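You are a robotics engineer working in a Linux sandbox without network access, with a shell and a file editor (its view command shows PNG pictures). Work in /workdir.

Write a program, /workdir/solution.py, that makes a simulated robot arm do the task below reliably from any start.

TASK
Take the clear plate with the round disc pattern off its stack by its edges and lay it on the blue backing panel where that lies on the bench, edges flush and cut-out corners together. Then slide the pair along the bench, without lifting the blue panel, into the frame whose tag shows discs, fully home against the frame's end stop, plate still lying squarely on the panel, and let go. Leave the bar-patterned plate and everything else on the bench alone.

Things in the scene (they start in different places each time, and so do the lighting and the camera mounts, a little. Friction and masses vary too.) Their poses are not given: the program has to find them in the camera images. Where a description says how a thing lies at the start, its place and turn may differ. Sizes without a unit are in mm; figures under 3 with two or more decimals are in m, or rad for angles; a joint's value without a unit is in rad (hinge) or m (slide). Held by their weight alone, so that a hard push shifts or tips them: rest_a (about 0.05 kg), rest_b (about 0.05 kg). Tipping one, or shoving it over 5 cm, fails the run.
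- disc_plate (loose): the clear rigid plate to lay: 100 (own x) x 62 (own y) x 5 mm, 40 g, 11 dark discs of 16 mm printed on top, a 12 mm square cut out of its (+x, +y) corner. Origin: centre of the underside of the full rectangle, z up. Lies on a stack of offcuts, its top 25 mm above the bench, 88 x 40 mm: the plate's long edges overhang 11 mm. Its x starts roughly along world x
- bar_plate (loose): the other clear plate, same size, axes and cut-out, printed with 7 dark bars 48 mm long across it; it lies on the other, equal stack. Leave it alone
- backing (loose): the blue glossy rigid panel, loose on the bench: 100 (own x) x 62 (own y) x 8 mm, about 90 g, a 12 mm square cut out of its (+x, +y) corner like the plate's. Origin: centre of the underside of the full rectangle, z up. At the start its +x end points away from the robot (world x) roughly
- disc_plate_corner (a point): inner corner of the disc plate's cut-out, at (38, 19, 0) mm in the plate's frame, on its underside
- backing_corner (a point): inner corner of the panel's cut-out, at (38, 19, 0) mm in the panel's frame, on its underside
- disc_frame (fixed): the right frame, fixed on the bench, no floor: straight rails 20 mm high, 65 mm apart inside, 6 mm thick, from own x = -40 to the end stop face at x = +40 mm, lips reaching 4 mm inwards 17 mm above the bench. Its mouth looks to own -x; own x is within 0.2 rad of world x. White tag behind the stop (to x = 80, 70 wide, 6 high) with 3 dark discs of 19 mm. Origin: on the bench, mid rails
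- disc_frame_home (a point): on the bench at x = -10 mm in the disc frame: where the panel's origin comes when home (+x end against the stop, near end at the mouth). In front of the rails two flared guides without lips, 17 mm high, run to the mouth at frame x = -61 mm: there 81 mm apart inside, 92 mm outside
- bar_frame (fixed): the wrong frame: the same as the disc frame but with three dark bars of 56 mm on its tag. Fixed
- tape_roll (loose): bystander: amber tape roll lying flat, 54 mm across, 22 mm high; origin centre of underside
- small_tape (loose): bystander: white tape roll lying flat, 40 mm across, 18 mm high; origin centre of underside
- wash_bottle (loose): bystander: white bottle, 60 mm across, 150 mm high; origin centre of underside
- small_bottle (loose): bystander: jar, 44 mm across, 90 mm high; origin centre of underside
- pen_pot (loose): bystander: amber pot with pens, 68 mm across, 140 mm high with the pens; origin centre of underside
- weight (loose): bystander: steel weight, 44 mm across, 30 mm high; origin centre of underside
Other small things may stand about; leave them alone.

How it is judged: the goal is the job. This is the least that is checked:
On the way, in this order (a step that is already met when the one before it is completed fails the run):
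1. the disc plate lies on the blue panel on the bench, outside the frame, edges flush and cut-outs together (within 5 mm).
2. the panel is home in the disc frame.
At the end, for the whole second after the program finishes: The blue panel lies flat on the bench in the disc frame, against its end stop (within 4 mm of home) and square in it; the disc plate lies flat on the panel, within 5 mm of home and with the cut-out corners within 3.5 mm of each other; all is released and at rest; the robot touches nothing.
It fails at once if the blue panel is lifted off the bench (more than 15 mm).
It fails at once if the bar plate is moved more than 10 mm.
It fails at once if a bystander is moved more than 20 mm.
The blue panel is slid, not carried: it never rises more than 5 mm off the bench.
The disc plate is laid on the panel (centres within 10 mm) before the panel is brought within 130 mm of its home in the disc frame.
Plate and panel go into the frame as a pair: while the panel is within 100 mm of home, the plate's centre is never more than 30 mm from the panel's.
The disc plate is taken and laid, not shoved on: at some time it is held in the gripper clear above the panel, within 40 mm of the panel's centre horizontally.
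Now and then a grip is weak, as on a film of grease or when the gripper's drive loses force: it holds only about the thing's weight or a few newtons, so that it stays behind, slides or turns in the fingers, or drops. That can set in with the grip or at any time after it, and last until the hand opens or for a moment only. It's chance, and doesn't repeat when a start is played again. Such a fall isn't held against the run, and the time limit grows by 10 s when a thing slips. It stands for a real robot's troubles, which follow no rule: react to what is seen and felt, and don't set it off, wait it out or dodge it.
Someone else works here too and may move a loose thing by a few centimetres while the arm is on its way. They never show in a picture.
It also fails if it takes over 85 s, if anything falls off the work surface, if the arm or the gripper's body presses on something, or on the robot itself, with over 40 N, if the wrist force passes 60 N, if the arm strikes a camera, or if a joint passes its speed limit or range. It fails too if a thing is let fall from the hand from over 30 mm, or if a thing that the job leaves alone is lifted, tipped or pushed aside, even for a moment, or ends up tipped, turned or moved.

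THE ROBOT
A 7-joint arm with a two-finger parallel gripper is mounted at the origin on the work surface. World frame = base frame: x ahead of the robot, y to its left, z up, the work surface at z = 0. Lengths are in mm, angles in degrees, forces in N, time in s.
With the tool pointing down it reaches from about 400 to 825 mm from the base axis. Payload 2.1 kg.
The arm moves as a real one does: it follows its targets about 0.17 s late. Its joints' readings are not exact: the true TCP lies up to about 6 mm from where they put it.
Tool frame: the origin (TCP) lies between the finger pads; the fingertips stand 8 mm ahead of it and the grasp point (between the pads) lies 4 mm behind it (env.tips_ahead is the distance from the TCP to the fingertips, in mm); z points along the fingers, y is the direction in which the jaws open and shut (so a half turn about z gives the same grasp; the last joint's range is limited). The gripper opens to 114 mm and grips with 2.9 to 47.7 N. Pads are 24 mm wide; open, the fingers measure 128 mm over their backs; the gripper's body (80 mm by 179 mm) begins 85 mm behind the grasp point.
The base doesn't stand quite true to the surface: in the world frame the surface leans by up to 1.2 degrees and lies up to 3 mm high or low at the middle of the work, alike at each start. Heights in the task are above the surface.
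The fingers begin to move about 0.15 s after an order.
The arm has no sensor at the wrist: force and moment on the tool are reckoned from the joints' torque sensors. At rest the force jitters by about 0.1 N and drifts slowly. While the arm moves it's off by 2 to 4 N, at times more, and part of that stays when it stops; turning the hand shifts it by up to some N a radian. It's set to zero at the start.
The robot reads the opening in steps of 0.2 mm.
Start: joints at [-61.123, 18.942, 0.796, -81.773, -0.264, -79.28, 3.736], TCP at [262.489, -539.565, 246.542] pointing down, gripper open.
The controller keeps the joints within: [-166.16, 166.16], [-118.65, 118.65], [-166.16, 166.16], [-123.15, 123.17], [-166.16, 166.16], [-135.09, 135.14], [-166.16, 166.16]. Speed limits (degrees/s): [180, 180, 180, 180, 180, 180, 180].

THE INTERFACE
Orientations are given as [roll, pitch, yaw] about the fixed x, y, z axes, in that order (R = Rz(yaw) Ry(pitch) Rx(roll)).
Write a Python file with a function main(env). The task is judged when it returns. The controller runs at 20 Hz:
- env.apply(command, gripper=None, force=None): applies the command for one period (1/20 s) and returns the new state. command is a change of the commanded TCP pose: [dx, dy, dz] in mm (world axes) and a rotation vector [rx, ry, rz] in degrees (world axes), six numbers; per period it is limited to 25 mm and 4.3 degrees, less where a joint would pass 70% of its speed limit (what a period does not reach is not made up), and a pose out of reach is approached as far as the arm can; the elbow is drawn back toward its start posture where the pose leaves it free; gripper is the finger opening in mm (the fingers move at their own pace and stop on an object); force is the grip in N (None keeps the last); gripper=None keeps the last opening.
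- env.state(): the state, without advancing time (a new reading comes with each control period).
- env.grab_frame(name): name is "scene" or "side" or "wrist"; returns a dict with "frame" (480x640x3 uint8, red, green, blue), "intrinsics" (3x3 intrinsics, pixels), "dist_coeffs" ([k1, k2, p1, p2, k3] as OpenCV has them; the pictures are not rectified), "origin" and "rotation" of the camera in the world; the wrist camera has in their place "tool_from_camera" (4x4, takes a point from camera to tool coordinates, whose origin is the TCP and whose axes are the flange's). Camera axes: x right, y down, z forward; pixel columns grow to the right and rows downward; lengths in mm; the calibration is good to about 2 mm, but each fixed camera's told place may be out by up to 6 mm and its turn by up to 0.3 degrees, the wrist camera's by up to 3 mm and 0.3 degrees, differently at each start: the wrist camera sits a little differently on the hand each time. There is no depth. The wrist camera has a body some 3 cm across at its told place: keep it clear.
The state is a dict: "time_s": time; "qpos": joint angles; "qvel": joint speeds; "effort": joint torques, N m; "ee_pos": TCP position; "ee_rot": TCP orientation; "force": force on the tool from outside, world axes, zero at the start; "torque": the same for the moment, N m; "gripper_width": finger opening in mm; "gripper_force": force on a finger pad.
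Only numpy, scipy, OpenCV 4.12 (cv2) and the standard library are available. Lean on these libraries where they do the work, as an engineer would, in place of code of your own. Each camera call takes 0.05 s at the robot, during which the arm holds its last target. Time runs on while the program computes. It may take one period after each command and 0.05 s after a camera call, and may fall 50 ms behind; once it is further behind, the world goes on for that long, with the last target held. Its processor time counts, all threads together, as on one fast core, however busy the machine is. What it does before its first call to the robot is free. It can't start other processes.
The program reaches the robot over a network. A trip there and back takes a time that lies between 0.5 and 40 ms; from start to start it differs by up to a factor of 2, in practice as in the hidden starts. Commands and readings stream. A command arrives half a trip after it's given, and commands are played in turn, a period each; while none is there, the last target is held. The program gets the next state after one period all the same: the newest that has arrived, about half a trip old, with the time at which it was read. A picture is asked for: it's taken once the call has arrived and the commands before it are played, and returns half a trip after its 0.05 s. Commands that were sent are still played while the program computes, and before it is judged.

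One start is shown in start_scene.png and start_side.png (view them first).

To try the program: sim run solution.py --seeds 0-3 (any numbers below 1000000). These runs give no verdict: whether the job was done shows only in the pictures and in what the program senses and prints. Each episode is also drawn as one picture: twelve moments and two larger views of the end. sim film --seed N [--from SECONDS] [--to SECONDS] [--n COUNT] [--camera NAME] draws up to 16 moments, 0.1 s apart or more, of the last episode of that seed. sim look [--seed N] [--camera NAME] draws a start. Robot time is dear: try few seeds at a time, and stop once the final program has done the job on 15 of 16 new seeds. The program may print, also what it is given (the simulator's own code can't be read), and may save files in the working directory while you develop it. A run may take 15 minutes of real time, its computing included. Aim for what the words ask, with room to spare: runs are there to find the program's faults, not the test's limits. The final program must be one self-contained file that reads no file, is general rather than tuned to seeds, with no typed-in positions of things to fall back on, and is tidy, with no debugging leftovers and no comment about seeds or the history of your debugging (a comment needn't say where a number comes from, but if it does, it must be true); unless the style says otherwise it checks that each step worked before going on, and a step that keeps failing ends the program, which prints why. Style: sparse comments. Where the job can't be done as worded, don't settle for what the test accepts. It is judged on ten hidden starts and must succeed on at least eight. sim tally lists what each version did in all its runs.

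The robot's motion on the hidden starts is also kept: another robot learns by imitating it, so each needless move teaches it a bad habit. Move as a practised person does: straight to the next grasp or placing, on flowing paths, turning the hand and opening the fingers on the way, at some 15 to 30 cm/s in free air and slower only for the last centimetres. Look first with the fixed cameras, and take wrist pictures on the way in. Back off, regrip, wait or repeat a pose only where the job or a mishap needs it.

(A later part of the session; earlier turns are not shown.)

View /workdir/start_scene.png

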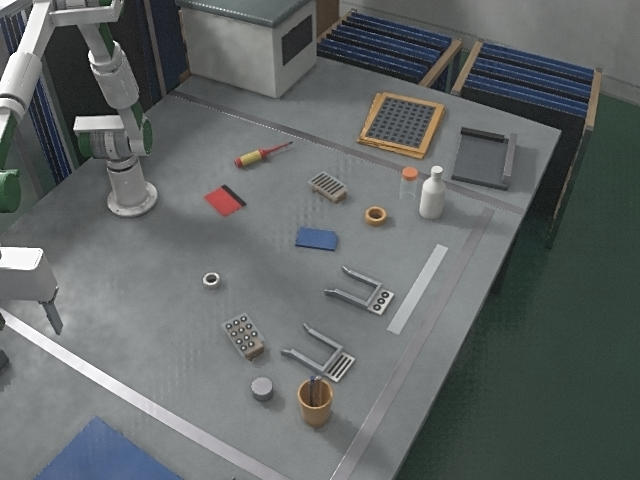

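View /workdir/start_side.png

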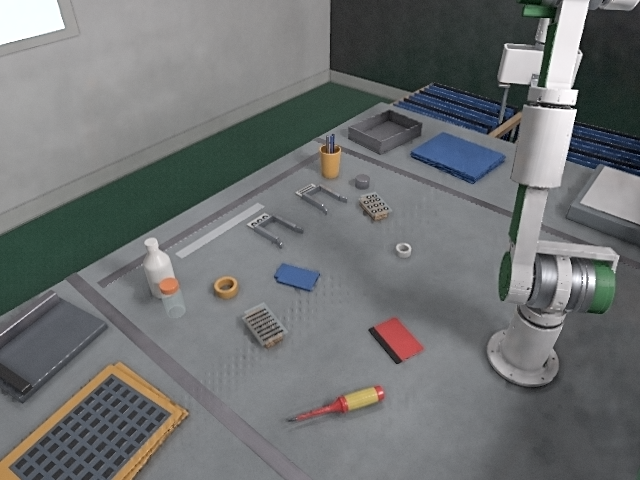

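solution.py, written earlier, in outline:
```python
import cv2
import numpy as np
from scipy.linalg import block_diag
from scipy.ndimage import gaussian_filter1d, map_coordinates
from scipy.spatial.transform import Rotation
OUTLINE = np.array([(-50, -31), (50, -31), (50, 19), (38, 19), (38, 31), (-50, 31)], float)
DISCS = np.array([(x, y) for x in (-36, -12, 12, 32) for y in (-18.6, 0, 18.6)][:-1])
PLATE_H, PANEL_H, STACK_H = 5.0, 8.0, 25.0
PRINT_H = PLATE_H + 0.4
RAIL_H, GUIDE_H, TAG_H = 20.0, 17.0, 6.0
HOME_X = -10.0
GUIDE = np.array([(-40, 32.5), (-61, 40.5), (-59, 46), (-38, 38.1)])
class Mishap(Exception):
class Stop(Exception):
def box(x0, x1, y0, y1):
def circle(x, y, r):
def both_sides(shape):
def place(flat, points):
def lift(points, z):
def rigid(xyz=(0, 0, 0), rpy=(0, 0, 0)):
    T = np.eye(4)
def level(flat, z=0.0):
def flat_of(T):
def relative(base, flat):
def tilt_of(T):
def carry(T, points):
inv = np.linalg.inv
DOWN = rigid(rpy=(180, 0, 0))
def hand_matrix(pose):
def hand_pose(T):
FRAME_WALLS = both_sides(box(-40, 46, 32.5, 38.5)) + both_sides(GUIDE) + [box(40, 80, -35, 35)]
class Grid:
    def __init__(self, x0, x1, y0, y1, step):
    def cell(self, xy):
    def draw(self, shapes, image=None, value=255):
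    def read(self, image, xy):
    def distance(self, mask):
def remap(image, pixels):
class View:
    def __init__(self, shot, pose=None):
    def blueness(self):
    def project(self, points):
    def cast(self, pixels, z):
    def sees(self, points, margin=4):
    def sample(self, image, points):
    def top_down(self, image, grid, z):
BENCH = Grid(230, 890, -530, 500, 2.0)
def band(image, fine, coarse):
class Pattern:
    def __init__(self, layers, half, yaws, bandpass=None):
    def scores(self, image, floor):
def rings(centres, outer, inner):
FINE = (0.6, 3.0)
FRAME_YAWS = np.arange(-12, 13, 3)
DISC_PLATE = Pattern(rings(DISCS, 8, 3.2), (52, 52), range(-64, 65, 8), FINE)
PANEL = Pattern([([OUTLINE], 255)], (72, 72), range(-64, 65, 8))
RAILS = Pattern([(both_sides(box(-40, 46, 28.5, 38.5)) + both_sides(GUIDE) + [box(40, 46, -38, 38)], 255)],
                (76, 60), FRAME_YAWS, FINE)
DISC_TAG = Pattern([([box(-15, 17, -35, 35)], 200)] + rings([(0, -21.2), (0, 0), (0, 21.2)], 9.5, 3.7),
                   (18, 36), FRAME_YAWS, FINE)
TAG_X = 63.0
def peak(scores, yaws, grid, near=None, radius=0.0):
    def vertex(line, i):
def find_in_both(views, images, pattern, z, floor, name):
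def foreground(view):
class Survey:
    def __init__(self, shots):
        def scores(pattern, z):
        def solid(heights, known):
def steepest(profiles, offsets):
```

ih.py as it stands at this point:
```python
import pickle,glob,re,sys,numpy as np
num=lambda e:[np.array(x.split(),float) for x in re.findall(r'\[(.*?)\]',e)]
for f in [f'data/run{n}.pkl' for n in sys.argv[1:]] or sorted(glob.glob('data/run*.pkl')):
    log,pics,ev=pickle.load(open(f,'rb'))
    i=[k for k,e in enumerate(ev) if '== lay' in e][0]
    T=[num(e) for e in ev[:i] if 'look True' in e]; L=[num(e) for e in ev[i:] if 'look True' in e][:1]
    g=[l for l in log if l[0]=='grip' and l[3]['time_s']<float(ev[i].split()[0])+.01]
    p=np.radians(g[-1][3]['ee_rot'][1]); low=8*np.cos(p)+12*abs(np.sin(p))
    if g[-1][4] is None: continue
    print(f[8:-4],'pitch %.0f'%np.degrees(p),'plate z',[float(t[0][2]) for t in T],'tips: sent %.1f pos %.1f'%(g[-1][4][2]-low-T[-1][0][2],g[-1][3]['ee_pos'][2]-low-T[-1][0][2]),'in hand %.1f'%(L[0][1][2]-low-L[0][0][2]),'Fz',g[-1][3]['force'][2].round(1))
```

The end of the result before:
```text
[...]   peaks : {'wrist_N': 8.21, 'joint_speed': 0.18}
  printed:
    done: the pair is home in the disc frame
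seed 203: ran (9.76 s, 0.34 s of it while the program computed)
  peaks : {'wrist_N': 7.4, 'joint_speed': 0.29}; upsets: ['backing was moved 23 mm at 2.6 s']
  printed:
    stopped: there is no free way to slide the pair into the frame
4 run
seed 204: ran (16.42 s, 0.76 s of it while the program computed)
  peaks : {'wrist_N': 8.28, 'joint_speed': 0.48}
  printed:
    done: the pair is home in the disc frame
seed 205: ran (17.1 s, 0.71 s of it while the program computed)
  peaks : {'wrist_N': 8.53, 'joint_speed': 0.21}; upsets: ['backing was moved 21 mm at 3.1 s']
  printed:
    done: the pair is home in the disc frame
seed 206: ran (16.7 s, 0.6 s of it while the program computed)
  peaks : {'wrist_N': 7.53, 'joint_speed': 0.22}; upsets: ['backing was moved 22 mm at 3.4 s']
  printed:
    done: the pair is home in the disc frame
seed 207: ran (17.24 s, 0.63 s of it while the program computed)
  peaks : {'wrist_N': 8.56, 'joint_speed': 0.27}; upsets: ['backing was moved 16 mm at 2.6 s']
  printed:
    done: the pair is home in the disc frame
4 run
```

```bash
cd /workdir && ls pics/*_200.png pics/*_203.png; cp pics/film_*_200.png a.png; cp pics/film_*_203.png b.png; ls *.py; ls data | head -80
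```

View /workdir/a.png

View /workdir/b.png

```text
pics/film_89_200.png
pics/film_89_203.png
common.py
dev.py
devtail.py
dt.py
dt10.py
dt11.py
dt2.py
dt3.py
dt4.py
dt5.py
dt6.py
dt7.py
dt8.py
dt9.py
ev.py
fit.py
gate.py
hook_drop.py
hook_low.py
hook_skew.py
hook_tmp.py
hook_touch.py
ih.py
lat.py
m112.py
probe0.py
probe1.py
pv.py
solution.py
st.py
t1.py
t2.py
t3.py
t4.py
t5.py
t6.py
vis.py
keep112.pk
look16.png
look17.png
look18.png
look19.png
look20.png
look21.png
look22.png
look23.png
look24.png
look25.png
look26.png
look27.png
look28.png
look29.png
look30.png
look31.png
look32.png
look33.png
look34.png
look35.png
look36.png
look37.png
look38.png
look39.png
look40.png
look41.png
look42.png
look43.png
look44.png
look45.png
p1_0.pkl
p1_12.pkl
run0.pkl
run1.pkl
run10.pkl
run102.pkl
run104.pkl
run11.pkl
run112.pkl
run12.pkl
run120.pkl
run121.pkl
run13.pkl
run14.pkl
run15.pkl
run18.pkl
run19.pkl
run2.pkl
run25.pkl
run28.pkl
run3.pkl
run35.pkl
run4.pkl
run41.pkl
run5.pkl
run7.pkl
run8.pkl
run9.pkl
start0.pkl
start1.pkl
start10.pkl
start11.pkl
start12.pkl
start13.pkl
start14.pkl
start15.pkl
start2.pkl
start3.pkl
start4.pkl
start5.pkl
start6.pkl
start7.pkl
start8.pkl
start9.pkl
weak112.pk
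```

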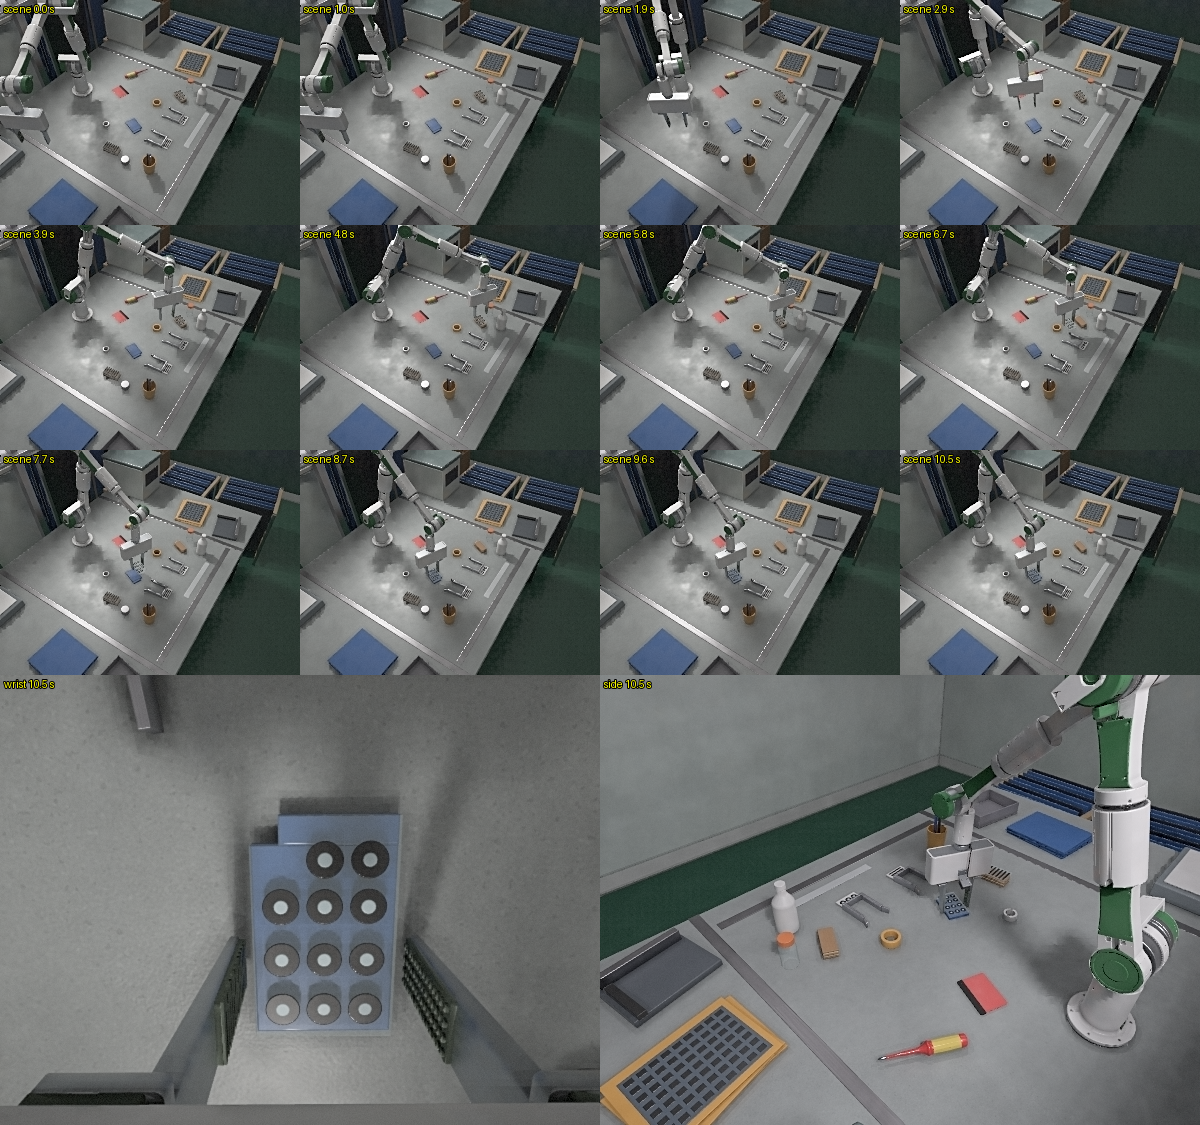

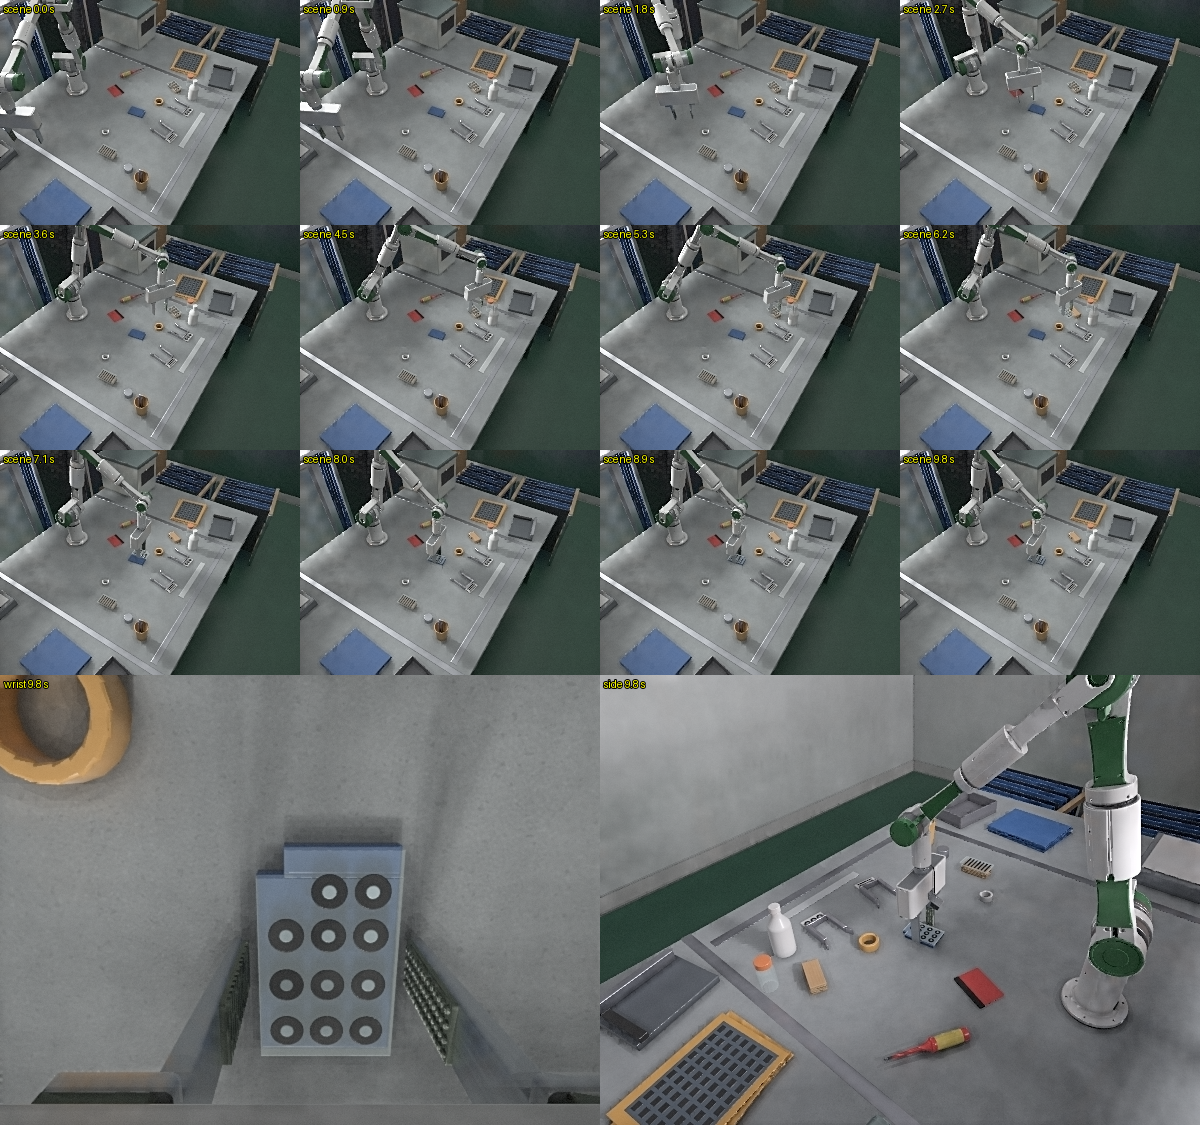

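```bash
cd /workdir && cat > grab.py <<'E'
import pickle,time
def main(env):
    s=[env.grab_frame(n) for n in ('scene','side','wrist')]
    f=f'data/g_{time.time_ns()}.pkl'; pickle.dump(s,open(f,'wb')); print('FILE',f)
E
sim run grab.py --seeds 200,203 > log.txt; python3 - <<'P'
import re,os
for m in re.finditer(r'seed (\d+): ran.*?FILE (\S+)',open('log.txt').read(),re.S): os.rename(m[2],f'data/shots{m[1]}.pkl')
P
cat > lane.py <<'E'
import pickle,sys,os,numpy as np,cv2
import solution
from solution import *
def shots(n):
    if os.path.exists(f'data/shots{n}.pkl'): return pickle.load(open(f'data/shots{n}.pkl','rb'))[:2]
    if os.path.exists(f'data/run{n}.pkl'): return [p[1] for p in pickle.load(open(f'data/run{n}.pkl','rb'))[1][:2]]
    d=pickle.load(open(f'data/start{n}.pkl','rb')); return [d['scene'],d['side']] if isinstance(d,dict) and 'scene' in d else d
def survey(n):
    V=[]; old=solution.foreground
    solution.foreground=lambda v:(V.append(v),old(v))[1]
    S=Survey(shots(n)); solution.foreground=old; return S,V
if __name__=='__main__':
  rows=[]
  for n in sys.argv[1:]:
    S,V=survey(n); g=Grid(-260,60,-130,130,0.5); W=place(S.frame,g.xy.reshape(-1,2)).reshape(*g.shape,2); T=[]
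    for v,z in ((V[0],20.),(V[1],20.),(V[0],0.)):
        o=v.sample(v.rgb,lift(W,z))[...,::-1].copy()
        cv2.drawContours(o,cv2.findContours((BENCH.read(S.gap,W)<=0).astype(np.uint8),cv2.RETR_LIST,1)[0],-1,(0,0,255))
        for s in FRAME_WALLS+[place((-90,0,0),OUTLINE),place(relative(S.frame,S.panel),OUTLINE)]: cv2.polylines(o,[g.cell(s).round().astype(np.int32)],True,(0,255,255))
        o=o[::-1].copy()
        for x in range(-240,60,40): cv2.putText(o,str(x),(int(g.cell((x,0))[0])-15,12),0,.4,(255,255,255))
        cv2.putText(o,n,(5,40),0,.8,(0,255,0)); T.append(o)
    rows.append(np.hstack(T))
  cv2.imwrite('m.png',np.vstack(rows))
E
python3 lane.py 200 203 19 41
```

View /workdir/m.png

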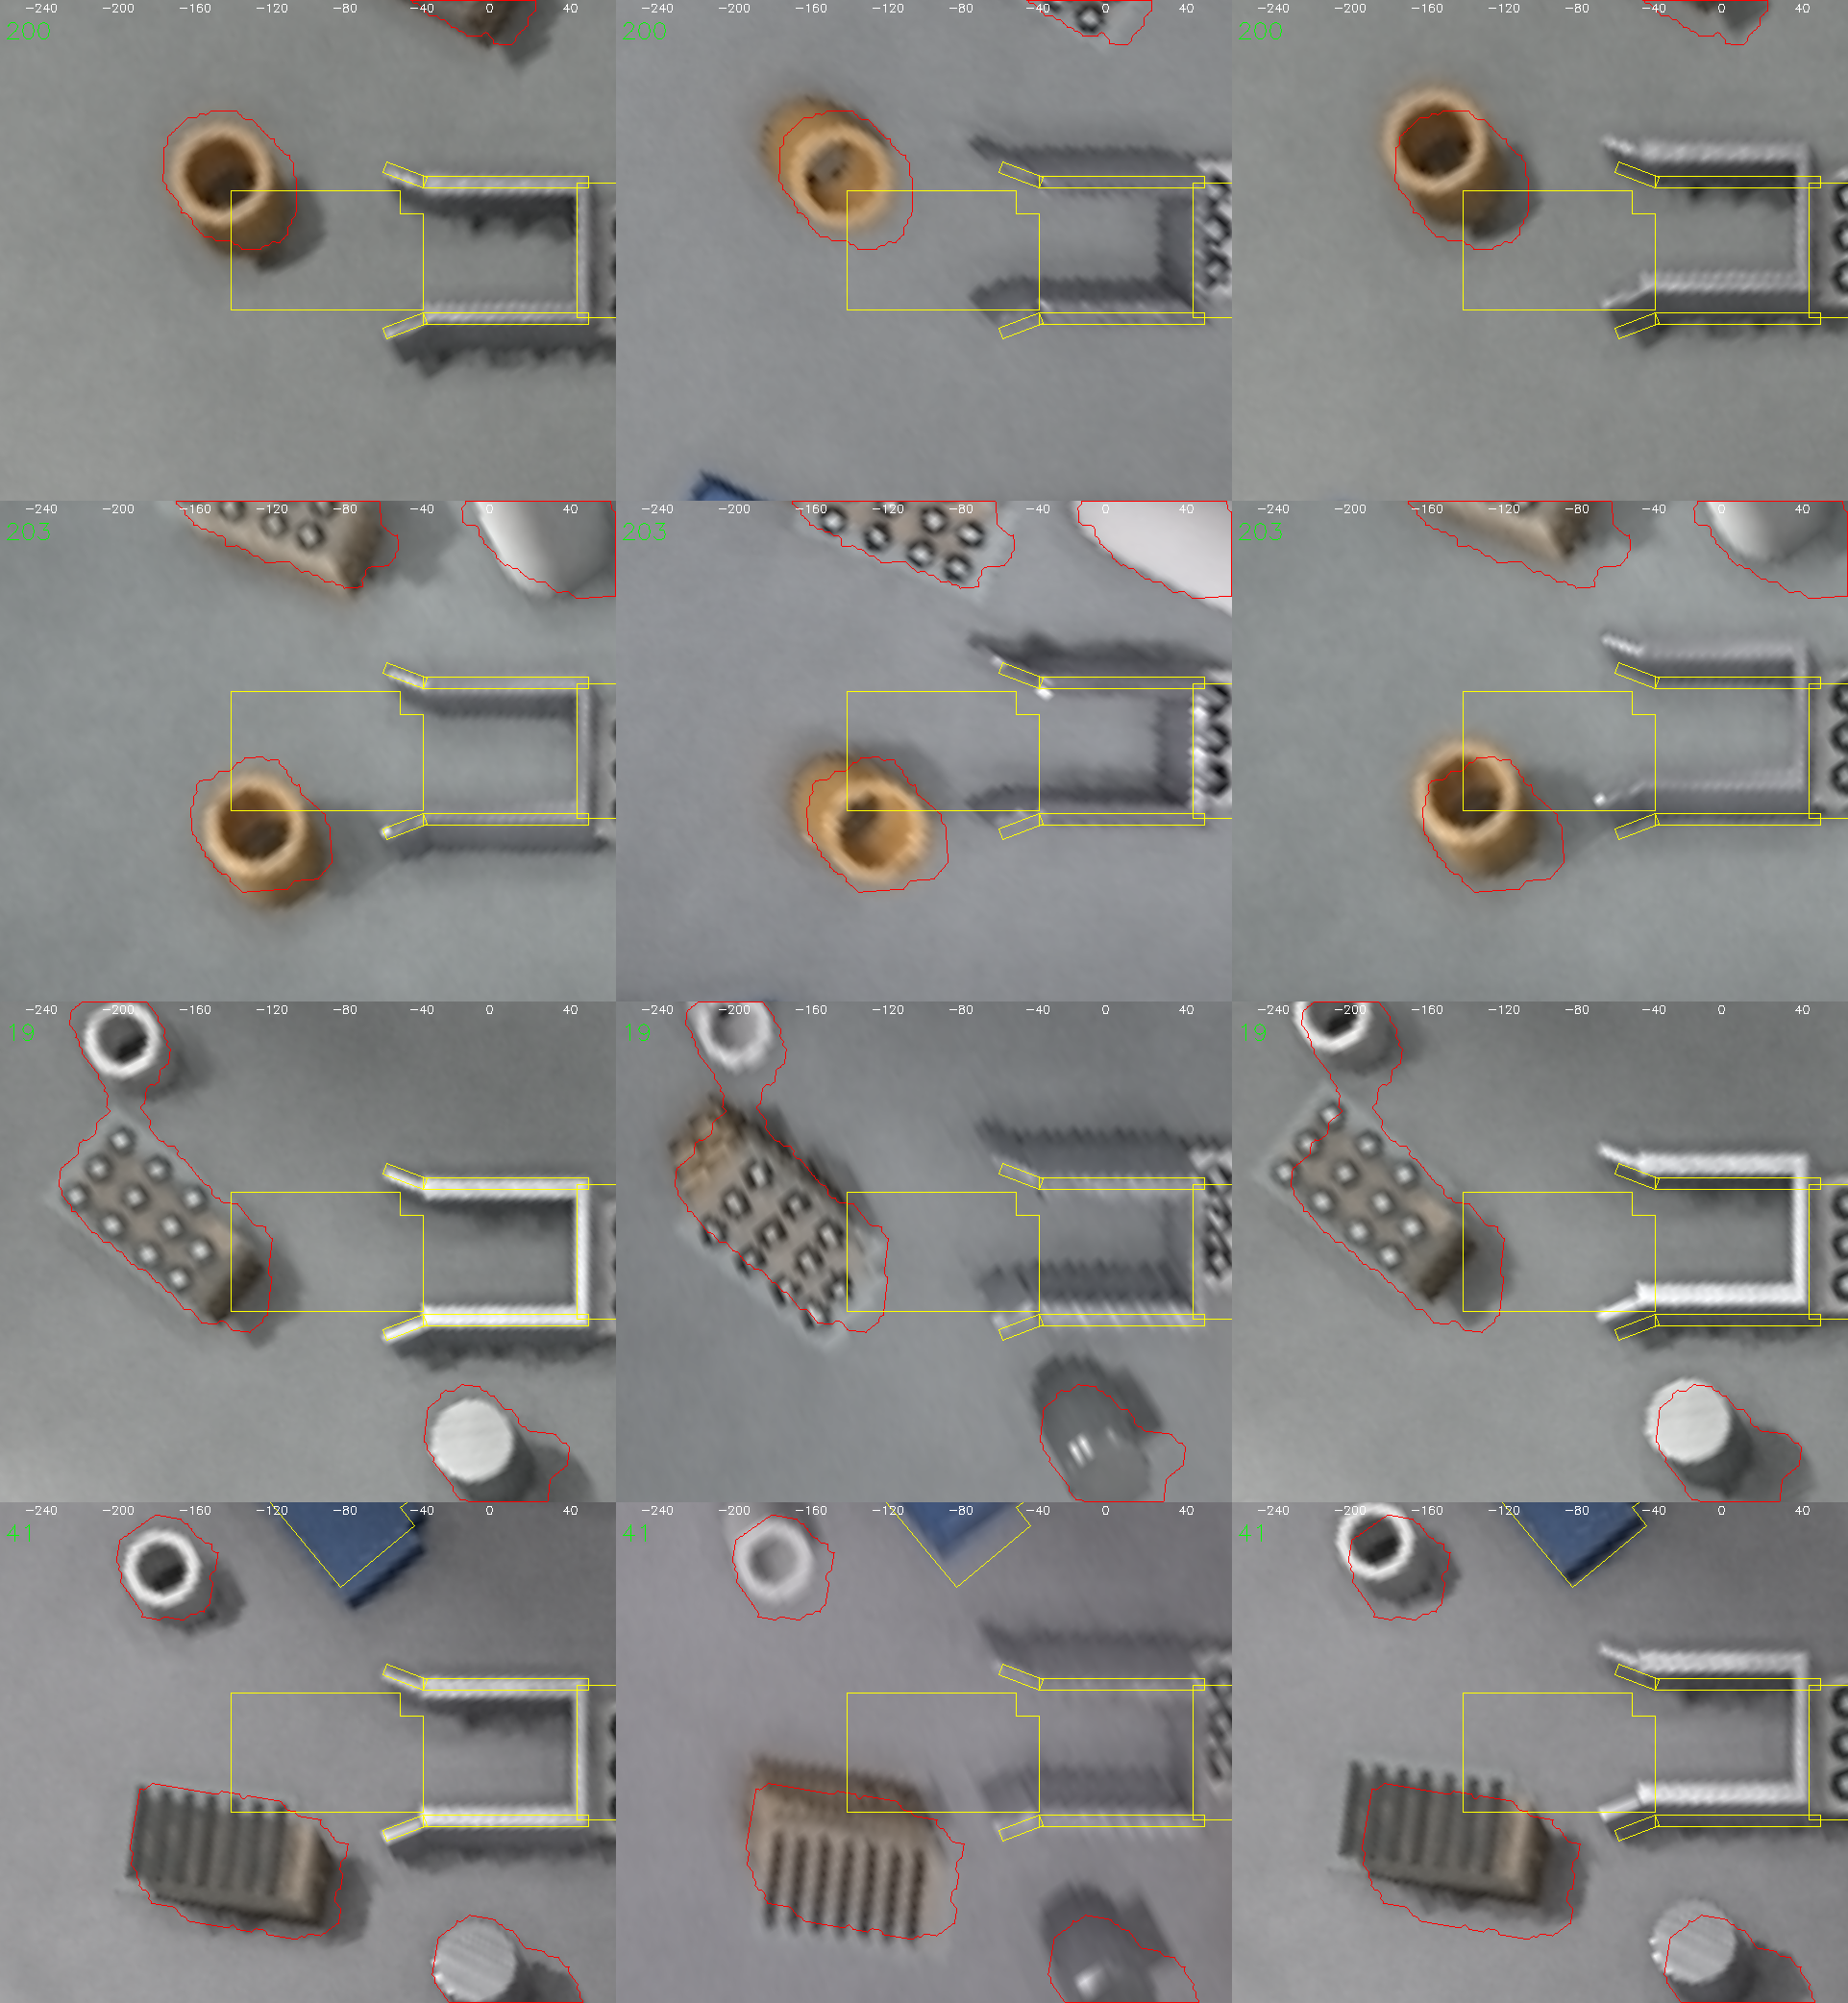

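```bash
cd /workdir && cat > cs.py <<'E'
import numpy as np,cv2,sys
from scipy import ndimage as ni
from solution import *
G=Grid(-330,130,-220,220,0.5)
def dist(shapes): return G.distance(G.draw(shapes))-0.25
WALL=dist(FRAME_WALLS)
X,Y,A=np.arange(-200,-39,1.5),np.arange(-111,111.1,.75),np.arange(-60,60.1,1.5)
XY=np.stack(np.meshgrid(X,Y),-1)
def clear(D,pts):
    out=np.empty((len(A),)+XY.shape[:2],np.float32)
    for i,a in enumerate(A):
        m=np.full(XY.shape[:2],99,np.float32)
        for p in place((0,0,a),pts): m=np.minimum(m,remap(D,G.cell(XY+p)))
        out[i]=m
    return out
pair=np.vstack([edge_samples(sides(OUTLINE),3.)[0],OUTLINE])
def fing(p): return np.vstack([edge_samples(sides(b),4.)[0] for b in both_sides(box(p-12,p+12,31,39))]+both_sides(box(p-12,p+12,31,39)))
CW=clear(WALL,pair); FW={p:clear(WALL,fing(p)) for p in (-38,-10,10)}
def best(C,ok,xg):
    for m in np.arange(12,-8,-1.):
        L,_=ni.label((C>m)&ok,np.ones((3,3,3)))
        goal=set(np.unique(L[np.abs(A)<2][:,np.abs(Y)<1.6][:,:,(X>=xg)&(X<xg+2)]))-{0}
        edge=set(np.unique(np.r_[L[:,0].ravel(),L[:,-1].ravel(),L[:,:,0].ravel()]))
        if goal&edge: return m
cases={'200':([circle(-144,38,27)],)*2,'203':([circle(-129,-38,27)],)*2,
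 '19':([place((-172,17,-47),box(-44,44,-20,20))],)*2,
 '41':([place((-143,-55,-8),box(-44,44,-20,20))],[place((-143,-55,-8),box(-50,50,-31,31))])}
for k,(low,high) in cases.items():
    DL,DH=dist(low),dist(high); C=clear(DL,pair)
    print(k,'pair alone',[best(C,CW>w,-50) for w in (0,.7)],'pinched',{p:best(np.minimum(C,clear(DH,fing(p))),(CW>.7)&(FW[p]>1),-76 if p<0 else -88) for p in FW},flush=True)
E
python3 cs.py; python3 -c "
import pickle;d=pickle.load(open('data/start6.pkl','rb'));print(type(d),len(d),list(d)[:5] if isinstance(d,dict) else [type(x) for x in d])"; python3 lane.py 6
```

View /workdir/m.png

```text
200 pair alone [np.float64(4.0), np.float64(-5.0)] pinched {-38: None, -10: np.float64(-7.0), 10: None}
203 pair alone [None, None] pinched {-38: None, -10: None, 10: None}
19 pair alone [np.float64(-1.0), np.float64(-2.0)] pinched {-38: np.float64(-7.0), -10: np.float64(-5.0), 10: None}
41 pair alone [np.float64(11.0), np.float64(8.0)] pinched {-38: None, -10: None, 10: np.float64(-2.0)}
<class 'dict'> 4 ['scene', 'side', 'wrist', 'state']
```

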